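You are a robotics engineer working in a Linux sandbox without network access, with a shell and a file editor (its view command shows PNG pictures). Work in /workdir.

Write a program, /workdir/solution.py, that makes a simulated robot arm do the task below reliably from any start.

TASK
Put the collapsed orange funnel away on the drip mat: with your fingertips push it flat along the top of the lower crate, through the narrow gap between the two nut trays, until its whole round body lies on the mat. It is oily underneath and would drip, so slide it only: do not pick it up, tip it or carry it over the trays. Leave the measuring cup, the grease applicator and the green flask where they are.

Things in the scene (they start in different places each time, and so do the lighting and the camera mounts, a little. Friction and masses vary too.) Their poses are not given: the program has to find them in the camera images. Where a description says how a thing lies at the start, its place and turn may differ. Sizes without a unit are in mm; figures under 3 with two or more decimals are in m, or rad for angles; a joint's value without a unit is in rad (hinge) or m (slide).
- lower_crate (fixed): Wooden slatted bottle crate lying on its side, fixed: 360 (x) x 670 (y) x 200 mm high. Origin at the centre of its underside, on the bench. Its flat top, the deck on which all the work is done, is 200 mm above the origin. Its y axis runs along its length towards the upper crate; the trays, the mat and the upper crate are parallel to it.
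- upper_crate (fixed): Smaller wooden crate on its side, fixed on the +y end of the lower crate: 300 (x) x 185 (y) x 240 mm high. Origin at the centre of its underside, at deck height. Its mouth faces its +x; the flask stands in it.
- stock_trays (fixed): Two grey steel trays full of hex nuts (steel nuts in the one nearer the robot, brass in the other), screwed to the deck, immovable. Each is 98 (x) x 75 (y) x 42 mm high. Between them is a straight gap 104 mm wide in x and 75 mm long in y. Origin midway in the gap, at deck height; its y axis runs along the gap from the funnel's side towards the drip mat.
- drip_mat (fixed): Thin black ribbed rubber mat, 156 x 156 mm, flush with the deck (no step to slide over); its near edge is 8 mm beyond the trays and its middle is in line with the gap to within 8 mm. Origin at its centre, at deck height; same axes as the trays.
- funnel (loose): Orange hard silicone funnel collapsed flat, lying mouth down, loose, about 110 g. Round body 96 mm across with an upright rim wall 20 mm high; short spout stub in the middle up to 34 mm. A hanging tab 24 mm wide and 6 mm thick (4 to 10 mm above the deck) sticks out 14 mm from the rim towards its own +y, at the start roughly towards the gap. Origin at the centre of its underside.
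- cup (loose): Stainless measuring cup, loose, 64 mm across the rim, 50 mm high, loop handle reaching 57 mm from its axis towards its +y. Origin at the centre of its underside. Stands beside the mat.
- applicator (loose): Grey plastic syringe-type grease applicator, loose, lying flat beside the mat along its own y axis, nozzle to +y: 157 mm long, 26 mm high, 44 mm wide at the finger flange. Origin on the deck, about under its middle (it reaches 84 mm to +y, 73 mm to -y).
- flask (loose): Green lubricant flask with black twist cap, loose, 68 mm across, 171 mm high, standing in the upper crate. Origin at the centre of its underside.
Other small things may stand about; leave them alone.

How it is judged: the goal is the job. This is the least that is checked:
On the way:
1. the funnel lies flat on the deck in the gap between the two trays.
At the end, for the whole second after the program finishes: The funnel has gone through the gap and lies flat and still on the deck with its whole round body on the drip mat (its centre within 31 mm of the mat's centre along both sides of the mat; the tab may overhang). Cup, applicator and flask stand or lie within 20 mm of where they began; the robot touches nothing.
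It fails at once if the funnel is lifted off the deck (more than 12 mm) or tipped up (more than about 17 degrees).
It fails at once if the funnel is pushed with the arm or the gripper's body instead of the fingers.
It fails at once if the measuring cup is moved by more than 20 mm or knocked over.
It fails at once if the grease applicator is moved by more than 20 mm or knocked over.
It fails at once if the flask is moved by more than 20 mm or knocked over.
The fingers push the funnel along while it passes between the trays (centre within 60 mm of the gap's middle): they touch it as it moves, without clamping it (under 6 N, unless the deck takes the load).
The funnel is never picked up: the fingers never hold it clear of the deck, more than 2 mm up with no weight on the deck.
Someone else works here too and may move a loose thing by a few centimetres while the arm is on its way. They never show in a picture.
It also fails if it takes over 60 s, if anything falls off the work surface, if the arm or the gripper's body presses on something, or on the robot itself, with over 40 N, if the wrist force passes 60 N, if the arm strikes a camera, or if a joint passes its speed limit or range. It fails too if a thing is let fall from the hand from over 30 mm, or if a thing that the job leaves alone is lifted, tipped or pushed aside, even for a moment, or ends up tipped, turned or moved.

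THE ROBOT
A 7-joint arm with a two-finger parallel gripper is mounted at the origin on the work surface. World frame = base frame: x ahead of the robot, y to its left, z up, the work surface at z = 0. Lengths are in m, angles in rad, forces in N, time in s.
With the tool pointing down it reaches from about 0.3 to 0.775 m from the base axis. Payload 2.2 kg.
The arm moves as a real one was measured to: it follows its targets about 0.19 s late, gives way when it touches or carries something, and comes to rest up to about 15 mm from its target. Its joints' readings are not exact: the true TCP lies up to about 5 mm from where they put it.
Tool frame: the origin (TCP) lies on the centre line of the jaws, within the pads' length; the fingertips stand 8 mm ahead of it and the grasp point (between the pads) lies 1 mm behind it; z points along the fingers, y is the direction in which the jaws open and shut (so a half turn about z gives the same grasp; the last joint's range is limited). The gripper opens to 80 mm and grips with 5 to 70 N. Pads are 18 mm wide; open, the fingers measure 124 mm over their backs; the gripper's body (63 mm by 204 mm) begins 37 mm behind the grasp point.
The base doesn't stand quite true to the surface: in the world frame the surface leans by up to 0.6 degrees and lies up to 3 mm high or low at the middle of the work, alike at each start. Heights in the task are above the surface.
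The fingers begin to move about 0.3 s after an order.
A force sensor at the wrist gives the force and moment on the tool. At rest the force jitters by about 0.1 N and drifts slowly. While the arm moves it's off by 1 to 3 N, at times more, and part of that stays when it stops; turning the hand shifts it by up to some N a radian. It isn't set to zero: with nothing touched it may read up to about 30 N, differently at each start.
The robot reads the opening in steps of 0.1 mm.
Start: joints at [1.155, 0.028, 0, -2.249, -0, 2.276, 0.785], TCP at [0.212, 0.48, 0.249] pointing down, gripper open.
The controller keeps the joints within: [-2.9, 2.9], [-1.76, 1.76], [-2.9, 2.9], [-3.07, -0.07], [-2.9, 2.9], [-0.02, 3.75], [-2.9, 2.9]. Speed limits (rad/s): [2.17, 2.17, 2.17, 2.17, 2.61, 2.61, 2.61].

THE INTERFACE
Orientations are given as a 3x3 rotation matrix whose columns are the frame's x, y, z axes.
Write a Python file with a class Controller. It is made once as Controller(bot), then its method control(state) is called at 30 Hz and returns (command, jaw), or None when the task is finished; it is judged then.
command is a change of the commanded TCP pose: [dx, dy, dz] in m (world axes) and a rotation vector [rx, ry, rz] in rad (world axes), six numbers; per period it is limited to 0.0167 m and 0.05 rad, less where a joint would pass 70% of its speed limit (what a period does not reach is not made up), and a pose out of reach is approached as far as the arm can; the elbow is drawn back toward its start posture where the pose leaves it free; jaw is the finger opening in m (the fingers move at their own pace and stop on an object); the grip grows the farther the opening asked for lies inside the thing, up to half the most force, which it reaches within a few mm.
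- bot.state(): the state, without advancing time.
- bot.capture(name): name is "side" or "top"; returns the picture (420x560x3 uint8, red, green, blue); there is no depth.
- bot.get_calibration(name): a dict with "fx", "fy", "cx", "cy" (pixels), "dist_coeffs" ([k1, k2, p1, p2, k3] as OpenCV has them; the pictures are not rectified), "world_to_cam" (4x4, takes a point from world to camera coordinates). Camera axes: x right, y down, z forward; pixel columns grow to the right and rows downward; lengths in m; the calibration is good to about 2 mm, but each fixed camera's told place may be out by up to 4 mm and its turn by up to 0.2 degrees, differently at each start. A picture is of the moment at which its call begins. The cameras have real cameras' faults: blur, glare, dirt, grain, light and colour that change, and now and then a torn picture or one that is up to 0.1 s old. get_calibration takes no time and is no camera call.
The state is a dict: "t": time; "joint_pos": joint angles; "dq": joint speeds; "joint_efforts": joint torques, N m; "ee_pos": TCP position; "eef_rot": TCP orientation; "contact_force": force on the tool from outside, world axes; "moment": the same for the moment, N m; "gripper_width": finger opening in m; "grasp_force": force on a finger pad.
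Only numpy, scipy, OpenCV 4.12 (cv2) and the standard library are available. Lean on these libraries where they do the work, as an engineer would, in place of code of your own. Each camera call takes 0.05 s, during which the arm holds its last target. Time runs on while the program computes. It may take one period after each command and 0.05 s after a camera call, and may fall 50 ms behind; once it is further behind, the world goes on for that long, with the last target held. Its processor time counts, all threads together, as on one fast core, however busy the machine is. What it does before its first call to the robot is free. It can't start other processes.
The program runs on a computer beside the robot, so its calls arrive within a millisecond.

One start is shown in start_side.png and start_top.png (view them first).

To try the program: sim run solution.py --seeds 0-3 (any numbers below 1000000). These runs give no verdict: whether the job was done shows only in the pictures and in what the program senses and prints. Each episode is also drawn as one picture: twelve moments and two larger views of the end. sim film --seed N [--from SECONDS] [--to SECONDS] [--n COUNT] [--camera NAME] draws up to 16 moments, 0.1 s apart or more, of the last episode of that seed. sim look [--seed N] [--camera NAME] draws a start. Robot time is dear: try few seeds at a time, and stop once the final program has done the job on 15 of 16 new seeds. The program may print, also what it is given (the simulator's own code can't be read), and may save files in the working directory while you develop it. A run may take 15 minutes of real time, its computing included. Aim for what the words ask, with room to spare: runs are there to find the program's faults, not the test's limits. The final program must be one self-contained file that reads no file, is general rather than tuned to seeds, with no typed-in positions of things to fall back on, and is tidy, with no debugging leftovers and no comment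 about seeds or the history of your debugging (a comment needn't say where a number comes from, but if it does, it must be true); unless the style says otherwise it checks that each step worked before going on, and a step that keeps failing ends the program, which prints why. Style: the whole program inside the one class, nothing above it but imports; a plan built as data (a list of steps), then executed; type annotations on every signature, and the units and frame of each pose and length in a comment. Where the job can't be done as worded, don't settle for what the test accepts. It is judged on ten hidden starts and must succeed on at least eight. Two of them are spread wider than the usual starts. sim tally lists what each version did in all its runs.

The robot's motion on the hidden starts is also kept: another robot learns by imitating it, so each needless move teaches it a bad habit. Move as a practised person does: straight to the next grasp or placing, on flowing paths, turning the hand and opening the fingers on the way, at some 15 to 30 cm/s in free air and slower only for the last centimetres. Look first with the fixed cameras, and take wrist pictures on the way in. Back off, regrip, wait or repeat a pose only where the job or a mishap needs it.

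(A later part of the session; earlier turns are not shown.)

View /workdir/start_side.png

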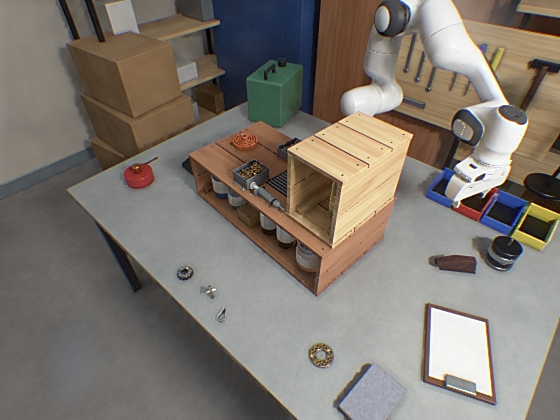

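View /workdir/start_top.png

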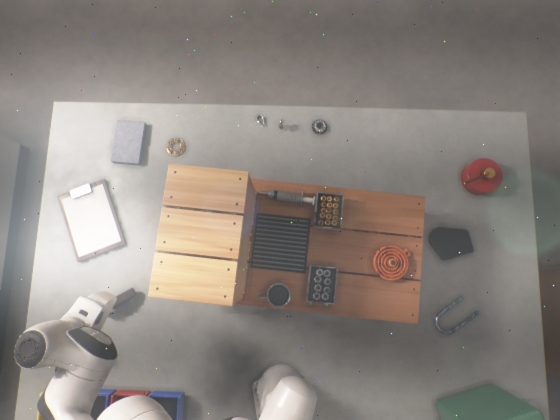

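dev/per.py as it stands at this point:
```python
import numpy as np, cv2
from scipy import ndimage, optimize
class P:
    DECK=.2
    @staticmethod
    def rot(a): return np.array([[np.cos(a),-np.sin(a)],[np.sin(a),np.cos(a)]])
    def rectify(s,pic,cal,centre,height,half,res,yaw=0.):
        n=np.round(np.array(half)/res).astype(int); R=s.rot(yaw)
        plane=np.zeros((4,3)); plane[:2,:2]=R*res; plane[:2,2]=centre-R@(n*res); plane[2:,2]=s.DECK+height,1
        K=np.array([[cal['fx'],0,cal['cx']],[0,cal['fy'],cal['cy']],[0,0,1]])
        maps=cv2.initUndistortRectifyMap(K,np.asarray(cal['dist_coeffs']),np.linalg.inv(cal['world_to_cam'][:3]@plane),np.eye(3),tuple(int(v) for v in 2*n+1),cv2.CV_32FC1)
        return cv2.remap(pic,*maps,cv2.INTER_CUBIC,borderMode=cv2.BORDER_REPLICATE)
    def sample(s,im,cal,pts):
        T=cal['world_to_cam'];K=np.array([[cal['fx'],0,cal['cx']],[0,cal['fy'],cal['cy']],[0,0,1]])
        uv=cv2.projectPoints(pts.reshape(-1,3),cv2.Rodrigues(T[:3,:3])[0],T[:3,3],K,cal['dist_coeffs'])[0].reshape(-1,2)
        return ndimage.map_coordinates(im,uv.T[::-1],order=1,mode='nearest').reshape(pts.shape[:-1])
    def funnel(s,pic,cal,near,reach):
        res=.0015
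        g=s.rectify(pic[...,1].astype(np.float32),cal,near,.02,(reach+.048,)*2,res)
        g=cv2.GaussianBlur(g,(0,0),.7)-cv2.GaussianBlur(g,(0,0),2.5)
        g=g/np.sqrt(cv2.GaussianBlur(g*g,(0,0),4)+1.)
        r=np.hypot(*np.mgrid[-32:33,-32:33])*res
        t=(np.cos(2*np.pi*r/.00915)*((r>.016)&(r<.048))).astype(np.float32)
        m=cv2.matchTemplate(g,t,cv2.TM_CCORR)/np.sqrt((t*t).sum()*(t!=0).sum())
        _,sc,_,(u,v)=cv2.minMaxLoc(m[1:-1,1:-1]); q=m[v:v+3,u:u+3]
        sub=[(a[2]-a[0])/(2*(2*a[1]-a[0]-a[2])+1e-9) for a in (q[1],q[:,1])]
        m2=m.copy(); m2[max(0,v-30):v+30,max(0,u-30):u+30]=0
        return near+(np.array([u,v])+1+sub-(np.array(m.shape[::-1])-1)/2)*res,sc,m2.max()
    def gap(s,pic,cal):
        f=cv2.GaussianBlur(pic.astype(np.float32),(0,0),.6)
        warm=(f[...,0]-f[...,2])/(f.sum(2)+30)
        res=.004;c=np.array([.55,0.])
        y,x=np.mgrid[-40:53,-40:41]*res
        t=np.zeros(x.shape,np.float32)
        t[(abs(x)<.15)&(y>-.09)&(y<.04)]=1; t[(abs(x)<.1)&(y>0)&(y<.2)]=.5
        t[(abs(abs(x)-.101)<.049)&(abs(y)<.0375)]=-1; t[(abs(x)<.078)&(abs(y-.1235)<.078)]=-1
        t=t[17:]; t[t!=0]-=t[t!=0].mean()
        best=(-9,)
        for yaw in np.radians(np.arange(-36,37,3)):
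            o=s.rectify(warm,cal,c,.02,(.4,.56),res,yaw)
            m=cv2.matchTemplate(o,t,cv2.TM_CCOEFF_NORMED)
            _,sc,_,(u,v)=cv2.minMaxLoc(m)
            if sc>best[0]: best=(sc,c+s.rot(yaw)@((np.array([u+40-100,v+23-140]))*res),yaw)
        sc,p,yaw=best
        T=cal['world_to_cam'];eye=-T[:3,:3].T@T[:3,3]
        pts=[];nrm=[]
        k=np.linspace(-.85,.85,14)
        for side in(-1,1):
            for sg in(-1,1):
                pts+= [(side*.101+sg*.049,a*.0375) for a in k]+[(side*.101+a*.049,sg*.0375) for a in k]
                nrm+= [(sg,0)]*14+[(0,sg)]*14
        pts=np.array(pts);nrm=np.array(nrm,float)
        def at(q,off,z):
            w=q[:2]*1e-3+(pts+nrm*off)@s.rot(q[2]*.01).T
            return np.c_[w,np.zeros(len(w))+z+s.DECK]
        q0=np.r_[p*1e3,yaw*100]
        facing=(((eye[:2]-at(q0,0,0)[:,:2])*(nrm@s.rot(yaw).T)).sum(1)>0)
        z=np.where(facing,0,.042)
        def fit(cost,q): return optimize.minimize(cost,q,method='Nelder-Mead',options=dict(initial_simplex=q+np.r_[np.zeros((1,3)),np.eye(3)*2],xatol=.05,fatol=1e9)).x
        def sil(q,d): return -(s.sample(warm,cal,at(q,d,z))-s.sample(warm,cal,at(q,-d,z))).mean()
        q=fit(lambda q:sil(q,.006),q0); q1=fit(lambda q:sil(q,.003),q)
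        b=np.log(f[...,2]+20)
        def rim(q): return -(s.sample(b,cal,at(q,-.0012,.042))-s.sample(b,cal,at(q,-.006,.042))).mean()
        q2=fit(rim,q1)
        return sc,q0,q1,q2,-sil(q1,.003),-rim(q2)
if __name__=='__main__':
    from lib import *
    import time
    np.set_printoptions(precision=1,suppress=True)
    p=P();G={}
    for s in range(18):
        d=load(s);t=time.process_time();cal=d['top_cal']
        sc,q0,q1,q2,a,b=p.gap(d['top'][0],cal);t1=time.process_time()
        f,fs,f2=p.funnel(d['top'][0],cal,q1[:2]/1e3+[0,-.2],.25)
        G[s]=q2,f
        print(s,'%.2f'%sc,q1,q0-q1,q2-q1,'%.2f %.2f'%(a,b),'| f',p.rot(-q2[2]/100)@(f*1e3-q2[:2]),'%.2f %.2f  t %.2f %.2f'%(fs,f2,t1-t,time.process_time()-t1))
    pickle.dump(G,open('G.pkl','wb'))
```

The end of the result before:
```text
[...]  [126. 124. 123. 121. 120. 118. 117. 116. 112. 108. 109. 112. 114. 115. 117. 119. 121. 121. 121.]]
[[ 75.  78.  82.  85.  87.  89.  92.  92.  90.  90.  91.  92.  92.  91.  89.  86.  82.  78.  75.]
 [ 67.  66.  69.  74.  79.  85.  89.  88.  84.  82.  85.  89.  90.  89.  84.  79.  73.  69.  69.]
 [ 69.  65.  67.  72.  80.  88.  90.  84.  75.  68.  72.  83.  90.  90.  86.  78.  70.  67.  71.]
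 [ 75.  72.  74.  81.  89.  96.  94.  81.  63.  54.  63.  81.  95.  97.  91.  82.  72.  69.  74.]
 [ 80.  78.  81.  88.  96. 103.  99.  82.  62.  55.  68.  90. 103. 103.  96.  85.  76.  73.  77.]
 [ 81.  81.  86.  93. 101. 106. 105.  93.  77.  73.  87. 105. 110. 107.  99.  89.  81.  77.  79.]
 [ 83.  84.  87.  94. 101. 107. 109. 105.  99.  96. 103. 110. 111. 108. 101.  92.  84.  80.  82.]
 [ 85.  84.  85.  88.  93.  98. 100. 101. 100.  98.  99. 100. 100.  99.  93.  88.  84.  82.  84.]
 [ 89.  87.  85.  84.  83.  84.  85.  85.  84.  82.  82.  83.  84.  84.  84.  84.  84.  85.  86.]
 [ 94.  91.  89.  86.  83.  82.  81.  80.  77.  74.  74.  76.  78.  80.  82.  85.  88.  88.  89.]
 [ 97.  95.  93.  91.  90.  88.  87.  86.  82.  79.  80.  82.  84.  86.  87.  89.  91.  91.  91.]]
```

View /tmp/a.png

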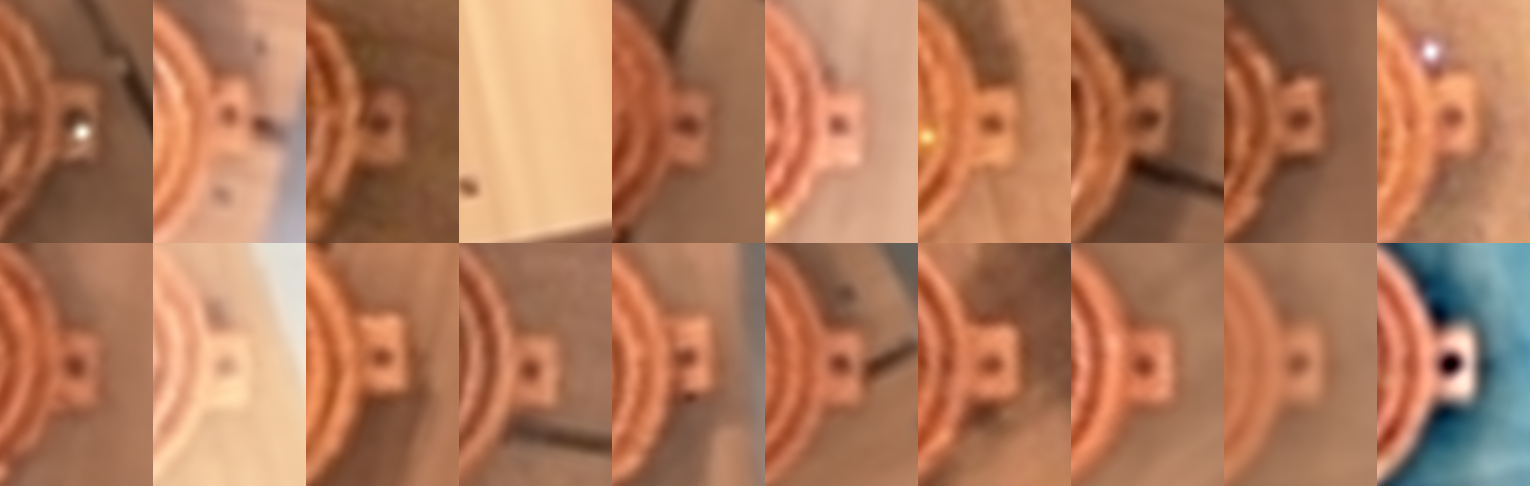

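```bash
cd /workdir/dev; python3 - <<'E'
s=open('per.py').read()
s=s.replace("""        t=t[17:]; t[t!=0]-=t[t!=0].mean()
""","""        t=t[17:]; t=np.clip(t,-1,1)
        t=np.ones(x.shape,np.float32); t[(abs(abs(x)-.101)<.049)&(abs(y)<.0375)]=0; t[(abs(x)<.078)&(abs(y-.1235)<.078)]=0
        hp=lambda a: cv2.GaussianBlur(a,(0,0),1)-cv2.GaussianBlur(a,(0,0),4)
        t=hp(t)[17:]
        sec=[]
""")
s=s.replace("m=cv2.matchTemplate(o,t,cv2.TM_CCOEFF_NORMED)","o=hp(o); o=o/np.sqrt(cv2.blur(o*o,(15,15))+1e-5); m=cv2.matchTemplate(o,t,cv2.TM_CCOEFF_NORMED); sec.append((m.max(),c+s.rot(yaw)@((np.array(cv2.minMaxLoc(m)[3])+[-60,-117])*res)))")
s=s.replace("        sc,p,yaw=best\n","        sc,p,yaw=best; print('2nd %.2f'%max([0]+[a for a,b in sec if np.linalg.norm(b-p)>.05]),end=' ')\n")
s=s.replace("    def gap(","""    def tab(s,pic,cal,c):
        res=.001
        o=s.rectify(pic,cal,c,.01,(.075,.075),res).astype(np.float32)
        ang=np.radians(np.arange(0,360,2.))
        def patch(us,vs):
            u,v=[a.ravel() for a in np.meshgrid(us,vs)]
            X=75+np.outer(np.cos(ang),u)-np.outer(np.sin(ang),v);Y=75+np.outer(np.sin(ang),u)+np.outer(np.cos(ang),v)
            return np.log(cv2.remap(o,X.astype(np.float32),Y.astype(np.float32),cv2.INTER_LINEAR).mean(1)+20)
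        L=patch([53,55,57,59],[6,8,9]);R=patch([53,55,57,59],[-6,-8,-9]);E=patch([59,60],[-8,-6,6,8])
        Lo=patch([53,55,57,59],[15,17]);Ro=patch([53,55,57,59],[-15,-17]);Eo=patch([65,67],[-8,-6,6,8]);H=patch([53,54,55],[-1,0,1])
        w=np.array([1.6,-.6,0])
        cs=np.array([(L-Lo)@w,(R-Ro)@w,(E-Eo)@w,(np.minimum(L,R)-H)[:,1]])
        sc=np.tanh(cs/.1).sum(0)+np.tanh(cs/.1).min(0)
        sc=ndimage.gaussian_filter1d(sc,1,mode='wrap')
        k=sc.argmax()
        return ang[k],sc[k],np.roll(sc,-k)[12:-12].max()
    def gap(""")
s=s.replace("        G[s]=q2,f\n","        G[s]=q2,f;TH=pickle.load(open('TH.pkl','rb'))\n        print(np.array([(np.degrees(a-TH[s]+np.pi)%360-180,b,c) for a,b,c in [p.tab(im,cal,f) for im in d['top']]]).ravel(),end=' ')\n")
s=s.replace("print(s,'%.2f'%sc,q1,q0-q1,q2-q1,","print(s,'%.2f'%sc,q0-q1,")
open('per.py','w').write(s)
E
python3 per.py
```

```text
2nd 0.27 [-2.   4.5  1.3 -2.   4.5  1.4 -2.   4.5  1.4] 0 0.60 [-0.  -2.2 -1.4] 0.08 0.34 | f [ -12.1 -130.5] 0.80 0.22  t 0.14 0.02
2nd 0.28 [-1.2  4.   1.2 -1.2  4.3  1.1 -1.2  4.5  0.6] 1 0.55 [-4.8 -0.5  2.1] 0.06 0.25 | f [ -49.5 -199.5] 0.89 0.13  t 0.14 0.02
2nd 0.21 [1.7 4.6 1.9 1.7 4.7 1.9 1.7 4.7 0.8] 2 0.53 [-3.3 -2.5  1.9] 0.10 0.36 | f [ 104.  -171.9] 0.79 0.18  t 0.19 0.03
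2nd 0.25 [2.4 4.6 2.5 2.4 4.6 2.3 2.4 4.6 2.4] 3 0.52 [-1.7 -2.8  2.9] 0.07 0.33 | f [  27.7 -205.2] 0.79 0.14  t 0.15 0.02
2nd 0.36 [1.7 4.6 2.3 1.7 4.6 2.3 1.7 4.6 2.4] 4 0.51 [-4.  -3.1  2.5] 0.07 0.33 | f [   8.  -196.9] 0.79 0.13  t 0.17 0.02
2nd 0.21 [1.4 4.2 1.1 1.4 4.4 1.2 1.4 4.4 1.1] 5 0.54 [-0.1 -0.3  0.6] 0.06 0.31 | f [  75.9 -209.3] 0.88 0.13  t 0.12 0.02
2nd 0.21 [2.4 4.4 1.6 2.4 4.4 0.8 2.4 4.4 1.1] 6 0.49 [-5.7  0.1  3.2] 0.09 0.38 | f [  42.6 -195.6] 0.79 0.18  t 0.12 0.02
2nd 0.21 [-0.8  4.7  0.8 -0.8  4.7  0.7 -0.8  4.7  0.7] 7 0.54 [-3.9 -1.8  2.5] 0.07 0.36 | f [  52.8 -128.3] 0.79 0.21  t 0.12 0.02
2nd 0.25 [-0.5  4.6  0.6 -0.5  4.6  0.8 -0.5  4.6  0.9] 8 0.54 [-3.7 -4.3  1.5] 0.07 0.36 | f [ -41.9 -139.1] 0.76 0.16  t 0.13 0.02
2nd 0.23 [-2.   4.5  2.2 -2.   4.6  2.2 -2.   4.3  2.4] 9 0.50 [-3.  -0.3  1.7] 0.08 0.34 | f [ -68.6 -211.2] 0.84 0.17  t 0.14 0.02
2nd 0.29 [0.5 4.6 0.9 0.5 4.6 0.7 0.5 4.6 1. ] 10 0.59 [-1.9 -1.   0.6] 0.08 0.28 | f [  35.5 -163.7] 0.77 0.15  t 0.16 0.02
2nd 0.26 [  1.2   2.1   1.6 101.2   1.3   1.2   1.2   4.    1.5] 11 0.59 [-1.7  0.7 -1.5] 0.04 0.17 | f [  94.5 -202.1] 0.82 0.19  t 0.12 0.02
2nd 0.21 [-4.2  4.6  1.5 -4.2  4.6  1.5 -4.2  4.6  1.6] 12 0.56 [-12.5  -0.2  -0.8] 0.08 0.40 | f [ -46.7 -205.7] 0.88 0.14  t 0.15 0.02
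2nd 0.24 [1.7 4.7 0.3 1.7 4.8 0.7 1.7 4.8 0.3] 13 0.53 [ 4.1 -0.2  1.3] 0.06 0.28 | f [  75.9 -170.8] 0.86 0.17  t 0.13 0.02
2nd 0.29 [-3.4  4.7  2.2 -3.4  4.6  1.8 -3.4  4.7  2. ] 14 0.58 [-1.6 -1.6 -1. ] 0.06 0.37 | f [-104.2 -206.2] 0.88 0.14  t 0.12 0.01
2nd 0.25 [0.2 4.7 1.3 0.2 4.7 1.2 0.2 4.7 1.4] 15 0.57 [-4.5 -1.3 -2.1] 0.08 0.36 | f [  24.4 -197.8] 0.90 0.18  t 0.12 0.02
2nd 0.19 [-0.5  4.8  1.9 -0.5  4.6  2.2 -0.5  4.7  1.7] 16 0.53 [-10.2   1.9  -0.8] 0.08 0.37 | f [ -79.  -128.9] 0.85 0.18  t 0.13 0.02
2nd 0.20 [1.3 4.8 1.  1.3 4.8 1.1 1.3 4.8 0.9] 17 0.52 [-11.1   1.   -1.1] 0.07 0.41 | f [  33.  -147.1] 0.91 0.15  t 0.13 0.02
```

```bash
cd /workdir/dev; mkdir -p ../logs; python3 - <<'E'
s=open('per.py').read().split("if __name__")[0].replace("print('2nd %.2f'%max([0]+[a for a,b in sec if np.linalg.norm(b-p)>.05]),end=' ')","pass")
s+='''
import pickle
from scipy.spatial.transform import Rotation as Ro
class Controller(P):
    def __init__(s,bot):
        s.bot=bot;s.cal=bot.get_calibration('top');pic=bot.capture('top')
        q=s.gap(pic,s.cal);q=(q[2]+q[3])/2;s.g=q[:2]/1e3;s.yaw=q[2]/100
        s.f=s.funnel(pic,s.cal,s.g+[0,-.2],.25)[0]
        st=bot.state();s.st=st;s.ref=np.r_[st['ee_pos'],np.arctan2(st['eef_rot'][1,1],st['eef_rot'][0,1])]
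        s.cmd=s.ref[:3].copy();s.R=st['eef_rot'].copy();s.bias=np.zeros(3);s.hist=[(st['t'],*s.ref)];s.jaw=.044
        s.log=[];s.pics=[];s.gen=s.run();s.ki=2.;s.n=0
    def W(s,x,y): return s.g+s.rot(s.yaw)@[x,y]
    def path(s,pts,v,sm=.4,watch=False,stop=None):
        pts=np.array([s.ref]+pts);L=np.r_[0,np.cumsum(np.linalg.norm(np.diff(pts,axis=0)*[1,1,1,.1],axis=1))]/v
        t0=s.st['t']
        while s.st['t']-t0<L[-1]+sm:
            tt=s.st['t']-t0-np.linspace(0,sm,15)
            s.ref=np.array([np.interp(tt,L,pts[:,i]).mean() for i in range(4)])
            if stop and stop(): return
            s.n+=1
            if watch and s.n%6==0:
                t=s.bot.state();s.pics.append((t,s.bot.capture('top')))
            yield
        s.ref=pts[-1].copy()
    def wait(s,T):
        t0=s.st['t']
        while s.st['t']-t0<T: yield
    def run(s):
        f=s.rot(-s.yaw)@(s.f-s.g);S=np.array([0,-.085]);d=(S-f)/np.linalg.norm(S-f);h=np.arctan2(-d[0],d[1])
        a=s.W(*(f-d*.08));r=s.ref.copy();mid=r[:2]+(a-r[:2])*.7
        pr=s.W(0,0)
        yield from s.path([[*r[:2],.5,r[3]],[*mid,.5,s.yaw],[*pr,.3,s.yaw],[*pr,.225,s.yaw]],.28,.6)
        yield from s.wait(.8)
        F0=s.st['contact_force'][2];s.ki=0
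        yield from s.path([[*pr,.19,s.yaw]],.012,.1,stop=lambda:s.st['contact_force'][2]-F0>5)
        z=s.st['ee_pos'][2];print('touch',s.st['ee_pos'],s.ref)
        yield from s.path([[*pr,.27,s.yaw]],.15);s.ki=2
        z+=.0135
        yield from s.path([[*a,.27,s.yaw+h],[*a,z,s.yaw+h]],.15)
        yield from s.wait(.5);F0=s.st['contact_force'].copy()
        yield from s.path([[*s.W(*(S-d*.052)),z,s.yaw+h],[*s.W(0,-.12),z,s.yaw],[*s.W(0,.07),z,s.yaw]],.05,.4,True,lambda:np.linalg.norm(s.st['contact_force']-F0)>15)
        yield from s.wait(.4)
        r=s.ref.copy();r[:2]-=s.rot(s.yaw)@[0,.02];r2=r.copy();r2[2]+=.06
        yield from s.path([r,r2],.1,.4,True)
    def control(s,st):
        s.st=st
        try: next(s.gen)
        except StopIteration:
            k='%.6f'%abs(s.cal['world_to_cam'][1,3]);print('ID',k)
            pickle.dump(dict(log=s.log,pics=s.pics,cal=s.cal,g=s.g,yaw=s.yaw,f=s.f),open(f'logs/{k}.pkl','wb'));return None
        s.hist.append((st['t'],*s.ref));H=np.array(s.hist[-20:])
        e=np.array([np.interp(st['t']-.19,H[:,0],H[:,i+1]) for i in range(3)])-st['ee_pos']
        s.bias=np.clip(s.bias+s.ki*np.clip(e,-.005,.005)/30,-.025,.025)
        d=s.ref[:3]+s.bias-s.cmd;d*=min(1,.0165/(np.linalg.norm(d)+1e-9));s.cmd+=d
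        c,n=np.cos(s.ref[3]),np.sin(s.ref[3]);R=np.array([[-n,c,0],[c,n,0],[0,0,-1]])
        w=Ro.from_matrix(R@s.R.T).as_rotvec();w*=min(1,.049/(np.linalg.norm(w)+1e-9));s.R=Ro.from_rotvec(w).as_matrix()@s.R
        s.log.append(dict(st,ref=s.ref.copy(),cmd=s.cmd.copy(),e=e,eR=Ro.from_matrix(R@st['eef_rot'].T).as_rotvec()))
        return np.r_[d,w],s.jaw
'''
open('exp.py','w').write(s)
E
cat > run.sh <<'E'
cd /workdir; sim run $1 --seeds $2 > /tmp/o; cat /tmp/o; awk '/^seed/{s=$2; sub(":","",s)} /^ *ID /{print "mv logs/"$2".pkl logs/s"s".pkl"}' /tmp/o | sh
E
sh run.sh dev/exp.py 3-5; python3 -c "import matplotlib"; ls ../pics
```

```text
seed 3: ran (22.77 s)
  peaks (forces smoothed over 0.04 s; joint_speed as a share of its limit): {'wrist_N': 6.84, 'joint_speed': 0.32}
  printed:
    touch [ 0.54432182 -0.11168428  0.20987341] [ 0.54535807 -0.11331647  0.2008008   0.02585751]
    ID 0.542703
seed 4: ran (22.27 s)
  peaks (forces smoothed over 0.04 s; joint_speed as a share of its limit): {'wrist_N': 7.28, 'joint_speed': 0.32}
  printed:
    touch [ 0.54797176 -0.10289576  0.20985404] [ 0.55005377 -0.10466462  0.1999992  -0.12953182]
    ID 0.565277
seed 5: ran (23.38 s)
  peaks (forces smoothed over 0.04 s; joint_speed as a share of its limit): {'wrist_N': 4.06, 'joint_speed': 0.3}
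  printed:
    touch [0.49313727 0.06868605 0.20911193] [ 0.49262136  0.0684891   0.2012004  -0.0621557 ]
    ID 0.553041
seed 3 drawn, picture: /workdir/pics/film_21_3.png
seed 4 drawn, picture: /workdir/pics/film_21_4.png
seed 5 drawn, picture: /workdir/pics/film_21_5.png
3 run
film_21_3.png
film_21_4.png
film_21_5.png
Traceback (most recent call last):
  File "<string>", line 1, in <module>
    import matplotlib
ModuleNotFoundError: No module named 'matplotlib'
```

View /workdir/pics/film_21_3.png

```bash
cd /workdir/dev; cat > an.py <<'E'
import sys,pickle,numpy as np,cv2
from per import P
p=P();np.set_printoptions(precision=1,suppress=True,linewidth=200)
for s in sys.argv[1:]:
    d=pickle.load(open(f'../logs/s{s}.pkl','rb'));Ri=p.rot(-d['yaw']);L=d['log'];F0=L[0]['contact_force']
    print('seed',s)
    if s==sys.argv[1]:
      for l in L[::8]: print('%.2f'%l['t'],l['ee_pos']*1e3,'e',l['e']*1e3,'b',(l['cmd']-l['ref'][:3])*1e3,'eR',np.degrees(l['eR']),'F',l['contact_force']-F0)
    o=[];F0=d['pics'][0][0]['contact_force']
    for st,im in d['pics'][::2]:
        f,sc,_=p.funnel(im,d['cal'],d['g'],.25);a,b,c=p.tab(im,d['cal'],f)
        R=st['eef_rot'];h=np.arctan2(R[1,1],R[0,1])
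        print('%.1f'%st['t'],'f',Ri@(f-d['g'])*1e3,'%.2f'%sc,'inhand',p.rot(-h)@(f-st['ee_pos'][:2])*1e3,'z %.1f hand %.0f tab %.0f (%.1f %.1f)'%(st['ee_pos'][2]*1e3,np.degrees(h-d['yaw']),(np.degrees(a-d['yaw'])+90)%360-180,b,c),'F',st['contact_force']-F0,'%.1f'%st['grasp_force'])
        o.append(p.rectify(im,d['cal'],d['g']+p.rot(d['yaw'])@[0,-.04],.02,(.16,.26),.0013,d['yaw'])[::-1])
    o+=[o[0]*0]*(-len(o)%7)
    cv2.imwrite(f'/tmp/p{s}.png',np.vstack([np.hstack(o[i:i+7]) for i in range(0,len(o),7)])[...,::-1])
E
python3 an.py 3 4 5
```

View /tmp/p5.png

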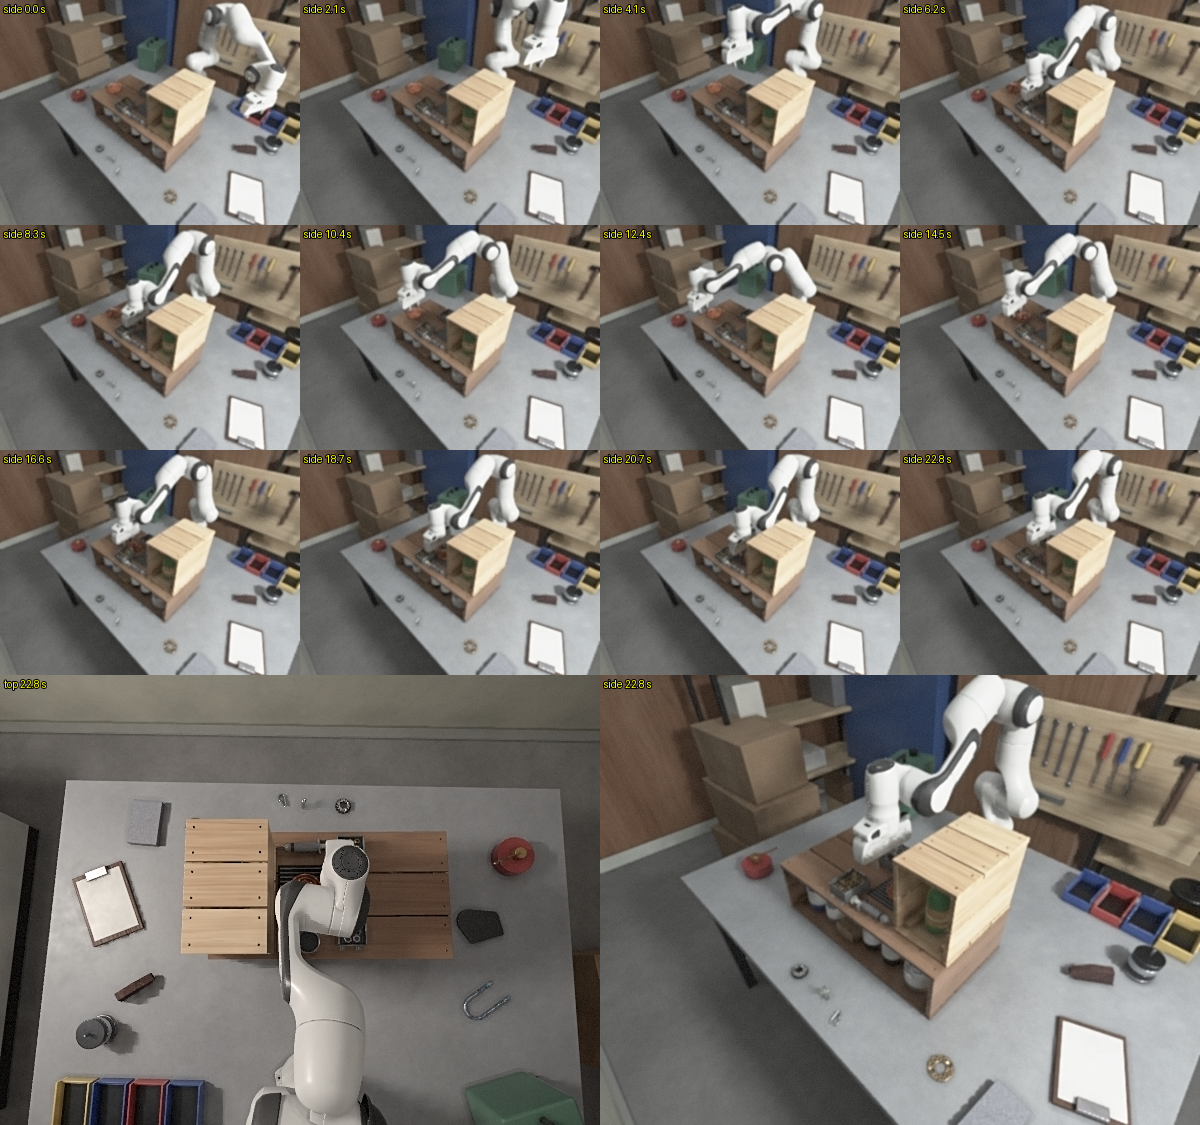

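```text
seed 3
0.05 [211.7 479.4 248.2] e [0. 0. 0.] b [0. 0. 0.] eR [ 0.1 -0.1 -0. ] F [0. 0. 0.]
0.32 [211.7 479.4 248.3] e [-0.  -0.   2.1] b [ 0.  -0.   0.2] eR [ 0.1 -0.1  0. ] F [-0.3  0.2 -0.3]
0.58 [212.7 481.7 263.1] e [-1.  -2.4 14.2] b [-0.3 -0.6  2.8] eR [-0.2  0.1 -0. ] F [-0.6  0.9 -1.1]
0.85 [212.9 482.2 321.6] e [-1.3 -2.9 13.4] b [-1.  -2.2  5.5] eR [-0.3  0.1 -0. ] F [ 0.1  2.6 -1.6]
1.12 [211.2 478.3 402.6] e [0.5 1.  7.2] b [-1.2 -2.7  8.1] eR [-0.7  0.3  0.3] F [ 1.   0.6 -1.3]
1.38 [213.2 467.4 468.2] e [ 4.7 -2.1  0.8] b [ 0.4 -2.6  9.9] eR [-0.8  0.3  1.7] F [-1.1  0.5  1. ]
1.65 [236.  432.6 501. ] e [ 0.6 -9.5 -3.7] b [ 2.1 -5.   9.1] eR [-0.6 -0.1  2.9] F [-1.4  0.7  0.8]
1.92 [272.6 370.2 509.3] e [ -7.  -12.8  -9.3] b [ 0.2 -7.7  6.4] eR [-0.3 -0.2  3.4] F [ 0.6 -0.5 -1.3]
2.18 [301.9 296.7 507. ] e [-6.1 -7.5 -7. ] b [ -2.5 -10.4   3.8] eR [-0.3 -0.3  3.5] F [-0.4  0.1 -0.9]
2.45 [328.1 223.5 504.1] e [-2.2 -2.5 -4.1] b [ -4.5 -12.6   1.2] eR [-0.5 -0.2  3.5] F [-0.9 -0.4  0.4]
2.72 [355.3 151.9 500.8] e [ 0.8  1.1 -0.8] b [ -4.7 -12.7   0. ] eR [-0.8  0.   3.4] F [ 0.3  0.6 -0.9]
2.98 [380.5  82.2 496.2] e [5.8 2.7 3.8] b [ -3.2 -11.6   0.8] eR [-0.9 -0.2  3.3] F [-0.3  0.4 -1. ]
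3.25 [403.2  14.2 496.9] e [13.2  2.5  3.1] b [ -0.5 -10.1   3. ] eR [-1.4 -0.3  3.1] F [-0.1 -0.3 -0.9]
3.52 [432.8 -52.9 499.1] e [13.8  1.5  0.9] b [ 2.1 -9.2  3.8] eR [-0.9 -0.   2.7] F [-1.   0.7  0.4]
3.78 [ 463.9 -105.9  488.3] e [11.2  2.4 -3.5] b [ 4.8 -8.1  3.2] eR [-0.5  0.1  1.8] F [-0.  -0.4  1. ]
4.05 [ 495.9 -127.5  449.2] e [ 4.4  2.9 -9. ] b [ 7.4 -6.9  0.6] eR [-0.2 -0.1  0.8] F [-0.7 -0.6  1.2]
4.32 [ 525.3 -124.5  381.1] e [-2.7  4.2 -9.5] b [ 7.3 -4.5 -2.1] eR [ 0.2 -0.5  0.5] F [ 0.6 -0.1 -0. ]
4.58 [ 542.2 -116.   305.2] e [-3.7  0.6 -5. ] b [ 5.4 -3.5 -4.7] eR [ 0.4 -0.8  0.4] F [ 0.1  0.9 -0.1]
4.85 [ 547.  -114.5  245.8] e [-1.9  1.1  2.2] b [ 4.  -3.1 -5.3] eR [ 0.6 -1.2  0.5] F [-0.7  1.3 -2.4]
5.12 [ 546.6 -115.2  220.3] e [-1.3  1.9  5.4] b [ 3.1 -2.2 -2.9] eR [ 0.6 -1.3  0.5] F [-0.1 -0.1 -0.9]
5.38 [ 547.  -114.6  218.4] e [-1.6  1.2  6.6] b [ 2.4 -1.4 -0.3] eR [ 0.3 -1.2  0.5] F [-0.2  0.2 -0.4]
5.65 [ 547.4 -113.3  219.2] e [-2.1 -0.1  5.8] b [ 1.4 -1.1  2.4] eR [-0.1 -1.1  0.4] F [-0.2  0.3 -0.2]
5.92 [ 548.1 -112.7  222.1] e [-2.8 -0.6  2.9] b [ 0.8 -1.2  3.7] eR [-0.4 -0.7  0.4] F [-0.9  0.4 -0.5]
6.18 [ 548.3 -112.5  222.8] e [-2.9 -0.8  0.7] b [ 0.8 -1.2  3.7] eR [-0.7 -0.6  0.4] F [-0.4  0.2 -0.2]
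6.45 [ 547.9 -112.3  221.7] e [-2.5 -1.  -1.4] b [ 0.8 -1.2  3.7] eR [-0.8 -0.7  0.3] F [-0.6  0.2 -0.2]
6.72 [ 546.7 -112.1  219.8] e [-1.3 -1.3 -2.7] b [ 0.8 -1.2  3.7] eR [-0.9 -0.8  0.2] F [-0.6  0.5 -0.4]
6.98 [ 545.8 -111.9  217.6] e [-0.4 -1.4 -3.7] b [ 0.8 -1.2  3.7] eR [-1.  -0.8  0.1] F [-0.5  0.6 -0.3]
7.25 [ 545.  -111.7  215.5] e [ 0.4 -1.6 -4.8] b [ 0.8 -1.2  3.7] eR [-1.  -0.7 -0. ] F [-0.2  0.3 -0.4]
7.52 [ 544.3 -111.6  213.1] e [ 1.  -1.7 -5.7] b [ 0.8 -1.2  3.7] eR [-1.1 -0.7 -0.1] F [-0.3  0.3 -0.6]
7.78 [ 544.2 -111.7  209.9] e [ 1.1 -1.7 -5.6] b [ 0.8 -1.2  3.7] eR [-1.1 -0.7 -0.2] F [-2.3  0.5  4.2]
8.05 [ 544.3 -111.7  209.8] e [ 1.  -1.6 -8.7] b [ 0.8 -1.2  3.7] eR [-1.1 -0.6 -0.2] F [-3.5  0.9  5.1]
8.32 [ 544.8 -111.8  210.9] e [ 0.5 -1.5  1.5] b [ 0.8 -1.2  3.7] eR [-1.  -0.5 -0.3] F [-0.8  0.  -0.8]
8.58 [ 549.7 -112.4  234.7] e [-4.3 -0.9 11.8] b [ 0.8 -1.2  3.7] eR [-0.7  0.4 -0.3] F [ 0.   0.2 -0.3]
8.85 [ 549.2 -112.2  265.2] e [-3.9 -1.1  3. ] b [-0.3 -1.5  4.8] eR [-0.8  0.9 -0.2] F [-0.8  0.2  0.3]
9.12 [ 547.2 -116.8  269.7] e [-0.7 -2.8  0.3] b [-1.6 -2.3  5.3] eR [-0.7  0.9  1.2] F [ 0.1  0.6 -0.9]
9.38 [ 546.8 -141.7  273.6] e [ 5.3 -7.4 -3.6] b [-0.2 -4.8  4.5] eR [-0.5  1.1  2.3] F [-1.5  0.6 -0.4]
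9.65 [ 553.3 -184.5  273.9] e [ 6.2 -3.7 -3.9] b [ 2.5 -7.3  2.1] eR [-0.   1.1  2.4] F [-1.2  0.1 -0.1]
9.92 [ 562.7 -226.7  270.5] e [ 4.1 -0.7 -0.5] b [ 5.1 -8.3  1.1] eR [0.5 0.8 2.3] F [-0.3  0.5 -0. ]
10.18 [ 572.1 -266.7  269.7] e [2.2 0.1 0.3] b [ 6.7 -8.4  1.2] eR [0.9 0.5 2.2] F [-0.8  0.6 -0.8]
10.45 [ 580.2 -306.1  270.2] e [ 1.4  0.3 -0.2] b [ 7.5 -8.3  1.2] eR [1.  0.4 2.2] F [-1.5  0.2 -0.9]
10.72 [ 587.5 -345.3  270.5] e [ 1.5  0.3 -0.5] b [ 8.3 -8.1  1. ] eR [1.1 0.1 2.3] F [-0.2  0.4 -1.2]
10.98 [ 595.1 -381.4  267.6] e [ 0.7  0.7 -1.2] b [ 9.  -8.   0.7] eR [ 1.2 -0.   1.6] F [-0.4 -0.4 -0.1]
11.25 [ 599.2 -397.9  244.3] e [-0.8  3.2 -1.9] b [ 8.7 -6.6 -0.5] eR [ 0.6 -0.7  0.9] F [-1.2  0.6 -0.2]
11.52 [ 601.2 -395.8  221.5] e [-2.8  1.1  2.6] b [ 7.9 -5.5 -0.2] eR [-0.1 -1.4  0.6] F [-0.6  0.6 -1. ]
11.78 [ 602.3 -395.1  219.9] e [-3.8  0.4  3.5] b [ 6.  -5.2  1.7] eR [-0.3 -1.3  0.6] F [-1.2  0.2 -0.5]
12.10 [ 601.8 -396.1  219.7] e [-3.3  1.5  3.6] b [ 4.1 -4.7  3.6] eR [-0.5 -1.1  0.7] F [-1.   0.2 -0.1]
12.42 [ 603.5 -393.1  221.4] e [-6.9  5.6  1.9] b [ 1.8 -2.9  5.1] eR [-0.6 -0.8  0.4] F [-0.4  0.2 -0.5]
12.78 [ 598.6 -376.5  222.8] e [-6.5  6.5  0.6] b [-0.9 -0.2  5.8] eR [-1.3 -0.4 -0.1] F [-0.7  0.2 -0.5]
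13.10 [ 591.8 -359.2  223.5] e [-3.8  4.5 -0.2] b [-3.4  2.4  5.8] eR [-1.4 -0.4 -0.2] F [-0.9 -0.  -0.6]
13.42 [ 585.8 -341.4  223.6] e [-1.7  2.  -0.2] b [-4.7  4.   5.7] eR [-1.4 -0.4 -0.2] F [-1.  -0.4 -0.1]
13.78 [ 579.7 -321.7  223.4] e [-0.1  0.1 -0.1] b [-5.1  4.4  5.6] eR [-1.5 -0.5 -0.2] F [-0.9 -0.6  0.3]
14.10 [ 575.2 -306.1  223.5] e [ 0.3 -0.2 -0.1] b [-5.   4.3  5.6] eR [-1.5 -0.5 -0.2] F [-1.4  0.4 -0.6]
14.42 [ 571.3 -290.9  223.5] e [ 0.3 -0.1 -0.1] b [-4.9  4.2  5.5] eR [-1.5 -0.6 -0.2] F [-0.7  0.1 -0.1]
14.78 [ 566.7 -272.9  223.4] e [ 0.2 -0.3  0. ] b [-4.7  4.1  5.5] eR [-1.5 -0.6 -0.2] F [-0.7 -0.3 -0.6]
15.10 [ 562.8 -257.7  223.4] e [ 0.2 -0.3 -0.1] b [-4.6  4.   5.5] eR [-1.5 -0.7 -1.3] F [-0.8  0.   0.1]
15.42 [ 558.1 -244.8  223.5] e [-0.1 -0.9 -0.1] b [-4.6  3.7  5.4] eR [-1.5 -0.7 -4.7] F [-0.2  0.6 -0.6]
15.78 [ 551.1 -234.2  223.4] e [-0.2 -1.6 -0. ] b [-4.7  2.9  5.4] eR [-1.5 -0.7 -3.5] F [-0.3 -0.1 -0.8]
16.10 [ 547.5 -223.1  223.6] e [ 0.7  0.2 -0.2] b [-4.5  2.5  5.3] eR [-1.4 -0.7 -0.7] F [-0.4 -0.3 -1.4]
16.42 [ 547.6 -210.   224.2] e [ 0.2  2.9 -0.9] b [-4.3  3.5  5. ] eR [-1.3 -0.6 -0.2] F [-0.9 -1.8 -0.1]
16.78 [ 547.4 -189.9  223.8] e [-0.1  1.1 -0.4] b [-4.3  4.8  4.6] eR [-1.3 -0.6 -0.2] F [ 0.3 -0.5 -0.6]
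17.10 [ 546.6 -172.1  223.4] e [ 0.3 -0.9 -0.1] b [-4.2  4.7  4.5] eR [-1.3 -0.8 -0.2] F [-0.1  0.2 -0.2]
17.42 [ 545.8 -156.2  223.3] e [ 0.7 -0.9  0. ] b [-3.9  4.2  4.5] eR [-1.4 -0.8 -0.2] F [-0.4 -0.7 -0.6]
17.78 [ 545.3 -137.9  223.2] e [ 0.7 -0.9  0.2] b [-3.5  3.7  4.6] eR [-1.4 -0.9 -0.1] F [-0.2  0.4 -0.4]
18.10 [ 545.3 -122.5  223.2] e [ 0.4 -0.5  0.2] b [-3.2  3.4  4.7] eR [-1.3 -1.  -0.2] F [-1.3  0.1 -0.6]
18.42 [ 545.  -107.   223.2] e [ 0.2 -0.1  0.2] b [-3.1  3.2  4.8] eR [-1.3 -1.  -0.2] F [-1.  -0.1 -0.4]
18.78 [544.6 -88.5 223.2] e [ 0.1 -0.3  0.2] b [-3.   3.1  4.9] eR [-1.3 -1.  -0.1] F [-0.6 -0.  -0.8]
19.10 [544.2 -72.7 223.3] e [ 0.1 -0.2  0. ] b [-3.  3.  5.] eR [-1.3 -1.1 -0.2] F [-0.6  0.1 -0.8]
19.42 [543.8 -57.2 223.4] e [ 0.1  0.1 -0. ] b [-2.9  3.   5. ] eR [-1.2 -1.1 -0.1] F [-0.5 -0.8 -0.4]
19.78 [543.4 -42.7 223.5] e [ 0.2 -1.6 -0.1] b [-2.9  2.6  4.9] eR [-1.2 -1.1 -0.2] F [-0.2 -0.5 -0.5]
20.05 [543.3 -41.  223.6] e [ 0.3 -2.4 -0.2] b [-2.7  1.4  4.8] eR [-1.2 -1.1 -0.2] F [-0.4  0.1 -0.5]
20.32 [543.3 -41.  223.6] e [ 0.3 -2.3 -0.2] b [-2.6  0.2  4.7] eR [-1.2 -1.1 -0.2] F [-0.5  0.2 -0.7]
20.63 [543.1 -45.4 223.7] e [ 0.6 -4.5  0. ] b [-2.4 -1.5  4.6] eR [-1.1 -1.1  0.3] F [-0.3  0.8 -0.8]
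21.00 [544.6 -60.9 235.9] e [-0.6 -2.4  6.9] b [-2.  -3.7  6.5] eR [-0.8  0.1  0.9] F [-0.5  0.5 -0.2]
21.32 [545.6 -63.  268.6] e [-1.5 -0.4  4. ] b [-2.7 -4.1  9.1] eR [-0.6  0.7  0.9] F [-0.3  0.7 -0.9]
11.9 f [119.9   4.6] 0.12 inhand [131.  266.4] z 219.8 hand 12 tab 89 (3.1 0.7) F [0. 0. 0.] 0.0
12.4 f [119.8   4.7] 0.13 inhand [129.7 262.8] z 221.6 hand 13 tab 89 (3.1 1.0) F [ 0.2 -0.6  0.1] 0.0
12.9 f [90.5  8.7] 0.13 inhand [106.6 246.6] z 223.6 hand 13 tab -111 (4.0 1.4) F [ 0.6 -0.1  0.2] 0.1
13.4 f [-123.2  -10. ] 0.13 inhand [-103.3  247.4] z 223.5 hand 13 tab -93 (4.5 0.6) F [ 0.  -0.5  0.3] 0.1
13.9 f [120.1   4.7] 0.12 inhand [138.  178.9] z 223.5 hand 13 tab 89 (3.0 0.7) F [-0.4 -0.4  0.3] 0.2
14.4 f [-123.1   -9.4] 0.12 inhand [-102.   195.6] z 223.4 hand 13 tab -93 (4.4 1.4) F [-0.3 -0.1  0. ] 0.2
14.9 f [110.8 -11.4] 0.12 inhand [125.1 115.3] z 223.4 hand 13 tab 65 (1.2 0.6) F [-0.2 -0.3  0.1] 0.2
15.4 f [  80.7 -241.1] 0.19 inhand [  51.  -121.6] z 223.4 hand 10 tab -111 (1.1 0.4) F [-0.7 -0.3  0.4] 0.1
15.9 f [  69.6 -220.9] 0.23 inhand [  66.1 -107. ] z 223.5 hand 2 tab -21 (0.9 0.5) F [ 0.2 -0.6  0.1] 0.1
16.4 f [  67.3 -192.1] 0.28 inhand [ 67.1 -97.1] z 224.3 hand 0 tab -21 (1.2 0.6) F [ 0.7 -1.7  0.3] 0.6
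16.9 f [  68.5 -153.9] 0.27 inhand [ 68.3 -87. ] z 223.6 hand 0 tab -19 (2.4 1.1) F [ 0.  -0.4  0.7] 0.3
17.4 f [  67.9 -118.5] 0.26 inhand [ 68.4 -77.5] z 223.3 hand 0 tab -63 (1.1 0.8) F [ 0.2 -0.8 -0.3] 0.1
17.9 f [ 69.3 -85.3] 0.26 inhand [ 69.7 -68.8] z 223.2 hand 0 tab -63 (1.3 0.5) F [-0.4 -0.5  0.1] 0.1
18.4 f [ 70.5 -50.4] 0.32 inhand [ 70.6 -58.6] z 223.2 hand 0 tab -61 (1.4 1.2) F [ 0.1 -0.1  0.1] 0.1
18.9 f [ 71.4 -16.1] 0.31 inhand [ 71.4 -49.2] z 223.3 hand 0 tab -61 (1.6 0.6) F [ 0.1 -0.2  0.2] 0.1
19.4 f [71.1 17.4] 0.31 inhand [ 71.1 -40.6] z 223.4 hand 0 tab -127 (2.4 1.7) F [-0.3 -0.6  0. ] 0.1
20.4 f [71.5 38.1] 0.32 inhand [ 71.6 -34.4] z 223.6 hand 0 tab -169 (1.9 1.6) F [ 0.  -0.1 -0. ] 0.0
20.9 f [68.3 17.9] 0.32 inhand [ 69.7 -37.7] z 228.2 hand -1 tab -69 (1.5 1.1) F [0.  0.4 0. ] 0.0
21.4 f [  0.3 126. ] 0.13 inhand [-1.9 75.6] z 274.7 hand -1 tab -55 (1.2 1.0) F [-0.3  0.1  0.4] 0.0
seed 4
11.9 f [119.9   6.1] 0.13 inhand [121.6 276. ] z 220.0 hand 4 tab 89 (1.1 0.8) F [0. 0. 0.] 0.0
12.4 f [119.8   6.2] 0.13 inhand [120.4 270.5] z 220.5 hand 4 tab 89 (1.0 0.8) F [ 0.  -0.5 -0.4] 0.0
12.9 f [119.8   6.2] 0.13 inhand [121.9 245.5] z 223.3 hand 4 tab 89 (1.2 0.8) F [-0.2 -0.8 -0.5] 0.1
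13.4 f [119.8   6.2] 0.13 inhand [125.3 216.7] z 223.4 hand 4 tab 89 (1.0 0.8) F [ 0.4 -0.3 -0.1] 0.1
13.9 f [119.8   6.2] 0.13 inhand [126.5 190.6] z 223.4 hand 4 tab 89 (1.0 0.8) F [-0.1 -0.4 -0.6] 0.1
14.4 f [-121.3   -8.5] 0.16 inhand [-115.2  167.6] z 223.4 hand 4 tab -93 (4.5 1.9) F [ 0.1 -1.3  0.1] 0.1
14.9 f [  84.1 -235.4] 0.20 inhand [ 74.  -97.9] z 223.4 hand 4 tab -121 (1.4 0.9) F [-0.2 -0.4 -0.3] 0.1
15.4 f [  79.9 -202.7] 0.20 inhand [ 77.9 -85. ] z 223.5 hand 1 tab -11 (0.7 0.4) F [-0.2 -0.2  0.2] 0.1
15.9 f [  78.7 -169. ] 0.22 inhand [ 79. -75.] z 223.5 hand 0 tab -11 (0.7 0.4) F [-0.1 -0.7 -1.1] 0.1
16.4 f [  80. -136.] 0.25 inhand [ 80.3 -65.7] z 223.8 hand 0 tab -3 (0.4 0.4) F [-0.4 -0.6 -0.1] 0.2
16.9 f [ 80.7 -99.9] 0.33 inhand [ 80.4 -56.3] z 223.7 hand 0 tab -47 (0.8 0.2) F [-0.1  0.   0.1] 0.1
17.4 f [ 81.1 -66.2] 0.26 inhand [ 80.9 -47.2] z 223.5 hand 0 tab 3 (0.7 0.7) F [-0.2 -0.6 -0.8] 0.1
17.9 f [ 81.  -31.9] 0.27 inhand [ 81.  -37.8] z 223.4 hand 0 tab 9 (1.3 0.9) F [ 0.2 -0.2 -0.2] 0.1
18.4 f [81.5  2.1] 0.29 inhand [ 81.5 -28.8] z 223.3 hand 0 tab -105 (3.3 2.2) F [-0.8 -0.3  0. ] 0.1
18.9 f [82. 36.] 0.27 inhand [ 82.5 -19.9] z 223.3 hand 0 tab -161 (2.8 2.4) F [-0.  -0.7 -0.4] 0.1
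19.9 f [80.1 58.9] 0.27 inhand [ 81.4 -13.6] z 223.4 hand 0 tab -177 (2.7 2.7) F [ 0.  -0.1 -0. ] 0.0
20.4 f [81.8 39.1] 0.31 inhand [ 81.4 -16. ] z 227.7 hand -1 tab -163 (3.5 3.1) F [ 0.3  0.1 -1. ] 0.0
20.9 f [ -5.8 125.6] 0.16 inhand [-8.7 75.3] z 274.7 hand -1 tab -45 (2.7 1.4) F [-0.5  0.3 -0.1] 0.0
seed 5
11.8 f [-134.3   -7. ] 0.13 inhand [-80.7 361.1] z 218.7 hand 30 tab -64 (2.7 1.1) F [0. 0. 0.] 0.0
12.2 f [-123.1   -6.2] 0.12 inhand [-70.5 349.3] z 221.1 hand 31 tab -90 (4.7 1.8) F [1.  0.  0.2] 0.0
12.8 f [-131.   232.6] 0.13 inhand [ 48.8 529.7] z 222.8 hand 31 tab -136 (1.5 1.2) F [ 0.8 -0.2 -0.1] 0.1
13.2 f [-134.5   -6.9] 0.13 inhand [-75.5 298.1] z 222.8 hand 31 tab -64 (2.7 0.9) F [ 0.2  0.2 -0.3] 0.1
13.8 f [159.4 118.1] 0.13 inhand [241.7 226.9] z 222.8 hand 31 tab -12 (1.2 0.5) F [ 1.  -0.7  0.2] 0.1
14.2 f [ 133.  -238.2] 0.31 inhand [ 35.3 -89.7] z 222.8 hand 31 tab -122 (2.1 1.0) F [ 1.2 -0.4 -0.3] 0.1
14.8 f [ 115.8 -208.9] 0.31 inhand [ 35.6 -80.8] z 222.7 hand 31 tab -8 (1.1 0.9) F [0.5 0.  0.1] 0.1
15.2 f [  99.4 -178.7] 0.32 inhand [ 37.3 -71.3] z 222.7 hand 31 tab -6 (1.6 1.4) F [-0.4 -0.4  0.3] 0.1
15.8 f [  82.7 -164.1] 0.33 inhand [ 43.1 -60.6] z 222.8 hand 24 tab -52 (0.9 0.8) F [ 0.4  0.4 -0.5] 0.1
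16.2 f [  68.  -159.7] 0.36 inhand [ 51.5 -47.5] z 222.8 hand 11 tab 126 (0.8 0.4) F [ 0.7 -0.  -0. ] 0.1
16.8 f [  55.7 -148.2] 0.34 inhand [ 55.9 -34. ] z 222.9 hand 1 tab -14 (1.0 0.8) F [0.5 0.4 0.3] 0.1
17.2 f [  54.5 -112.8] 0.37 inhand [ 56.  -23.4] z 223.0 hand 0 tab 4 (1.7 1.7) F [1.5 0.6 0.8] 0.1
17.8 f [ 53.4 -77.8] 0.38 inhand [ 55.6 -13.3] z 223.2 hand 0 tab -48 (1.7 1.6) F [ 1.5  1.  -1.3] 0.1
18.2 f [ 49.8 -44.5] 0.32 inhand [53.7 -4.6] z 223.5 hand 0 tab -54 (1.2 1.0) F [ 1.   0.7 -0.5] 0.1
18.8 f [ 49.  -10.8] 0.32 inhand [52.7  4.3] z 225.3 hand 0 tab 78 (1.5 1.4) F [ 1.3  0.4 -0.3] 0.1
19.2 f [52.7 24.6] 0.32 inhand [53.5 14.4] z 223.9 hand 0 tab 82 (1.5 1.5) F [1.1 0.2 0.6] 0.2
19.8 f [54.  58.7] 0.34 inhand [53.7 23.3] z 222.8 hand 0 tab 48 (1.6 1.4) F [1.4 0.4 0.5] 0.2
20.2 f [54.1 93. ] 0.29 inhand [53.5 32.6] z 222.5 hand 0 tab 58 (2.1 1.8) F [1.  0.7 0.5] 0.2
21.1 f [ 53.5 108.2] 0.31 inhand [52.5 36.3] z 222.1 hand 0 tab -150 (1.8 1.2) F [1.1 0.8 0.6] 0.0
21.6 f [60.9 85.8] 0.26 inhand [53.4 32.4] z 229.4 hand -1 tab -142 (1.8 1.5) F [ 0.8  0.7 -0.6] 0.0
```

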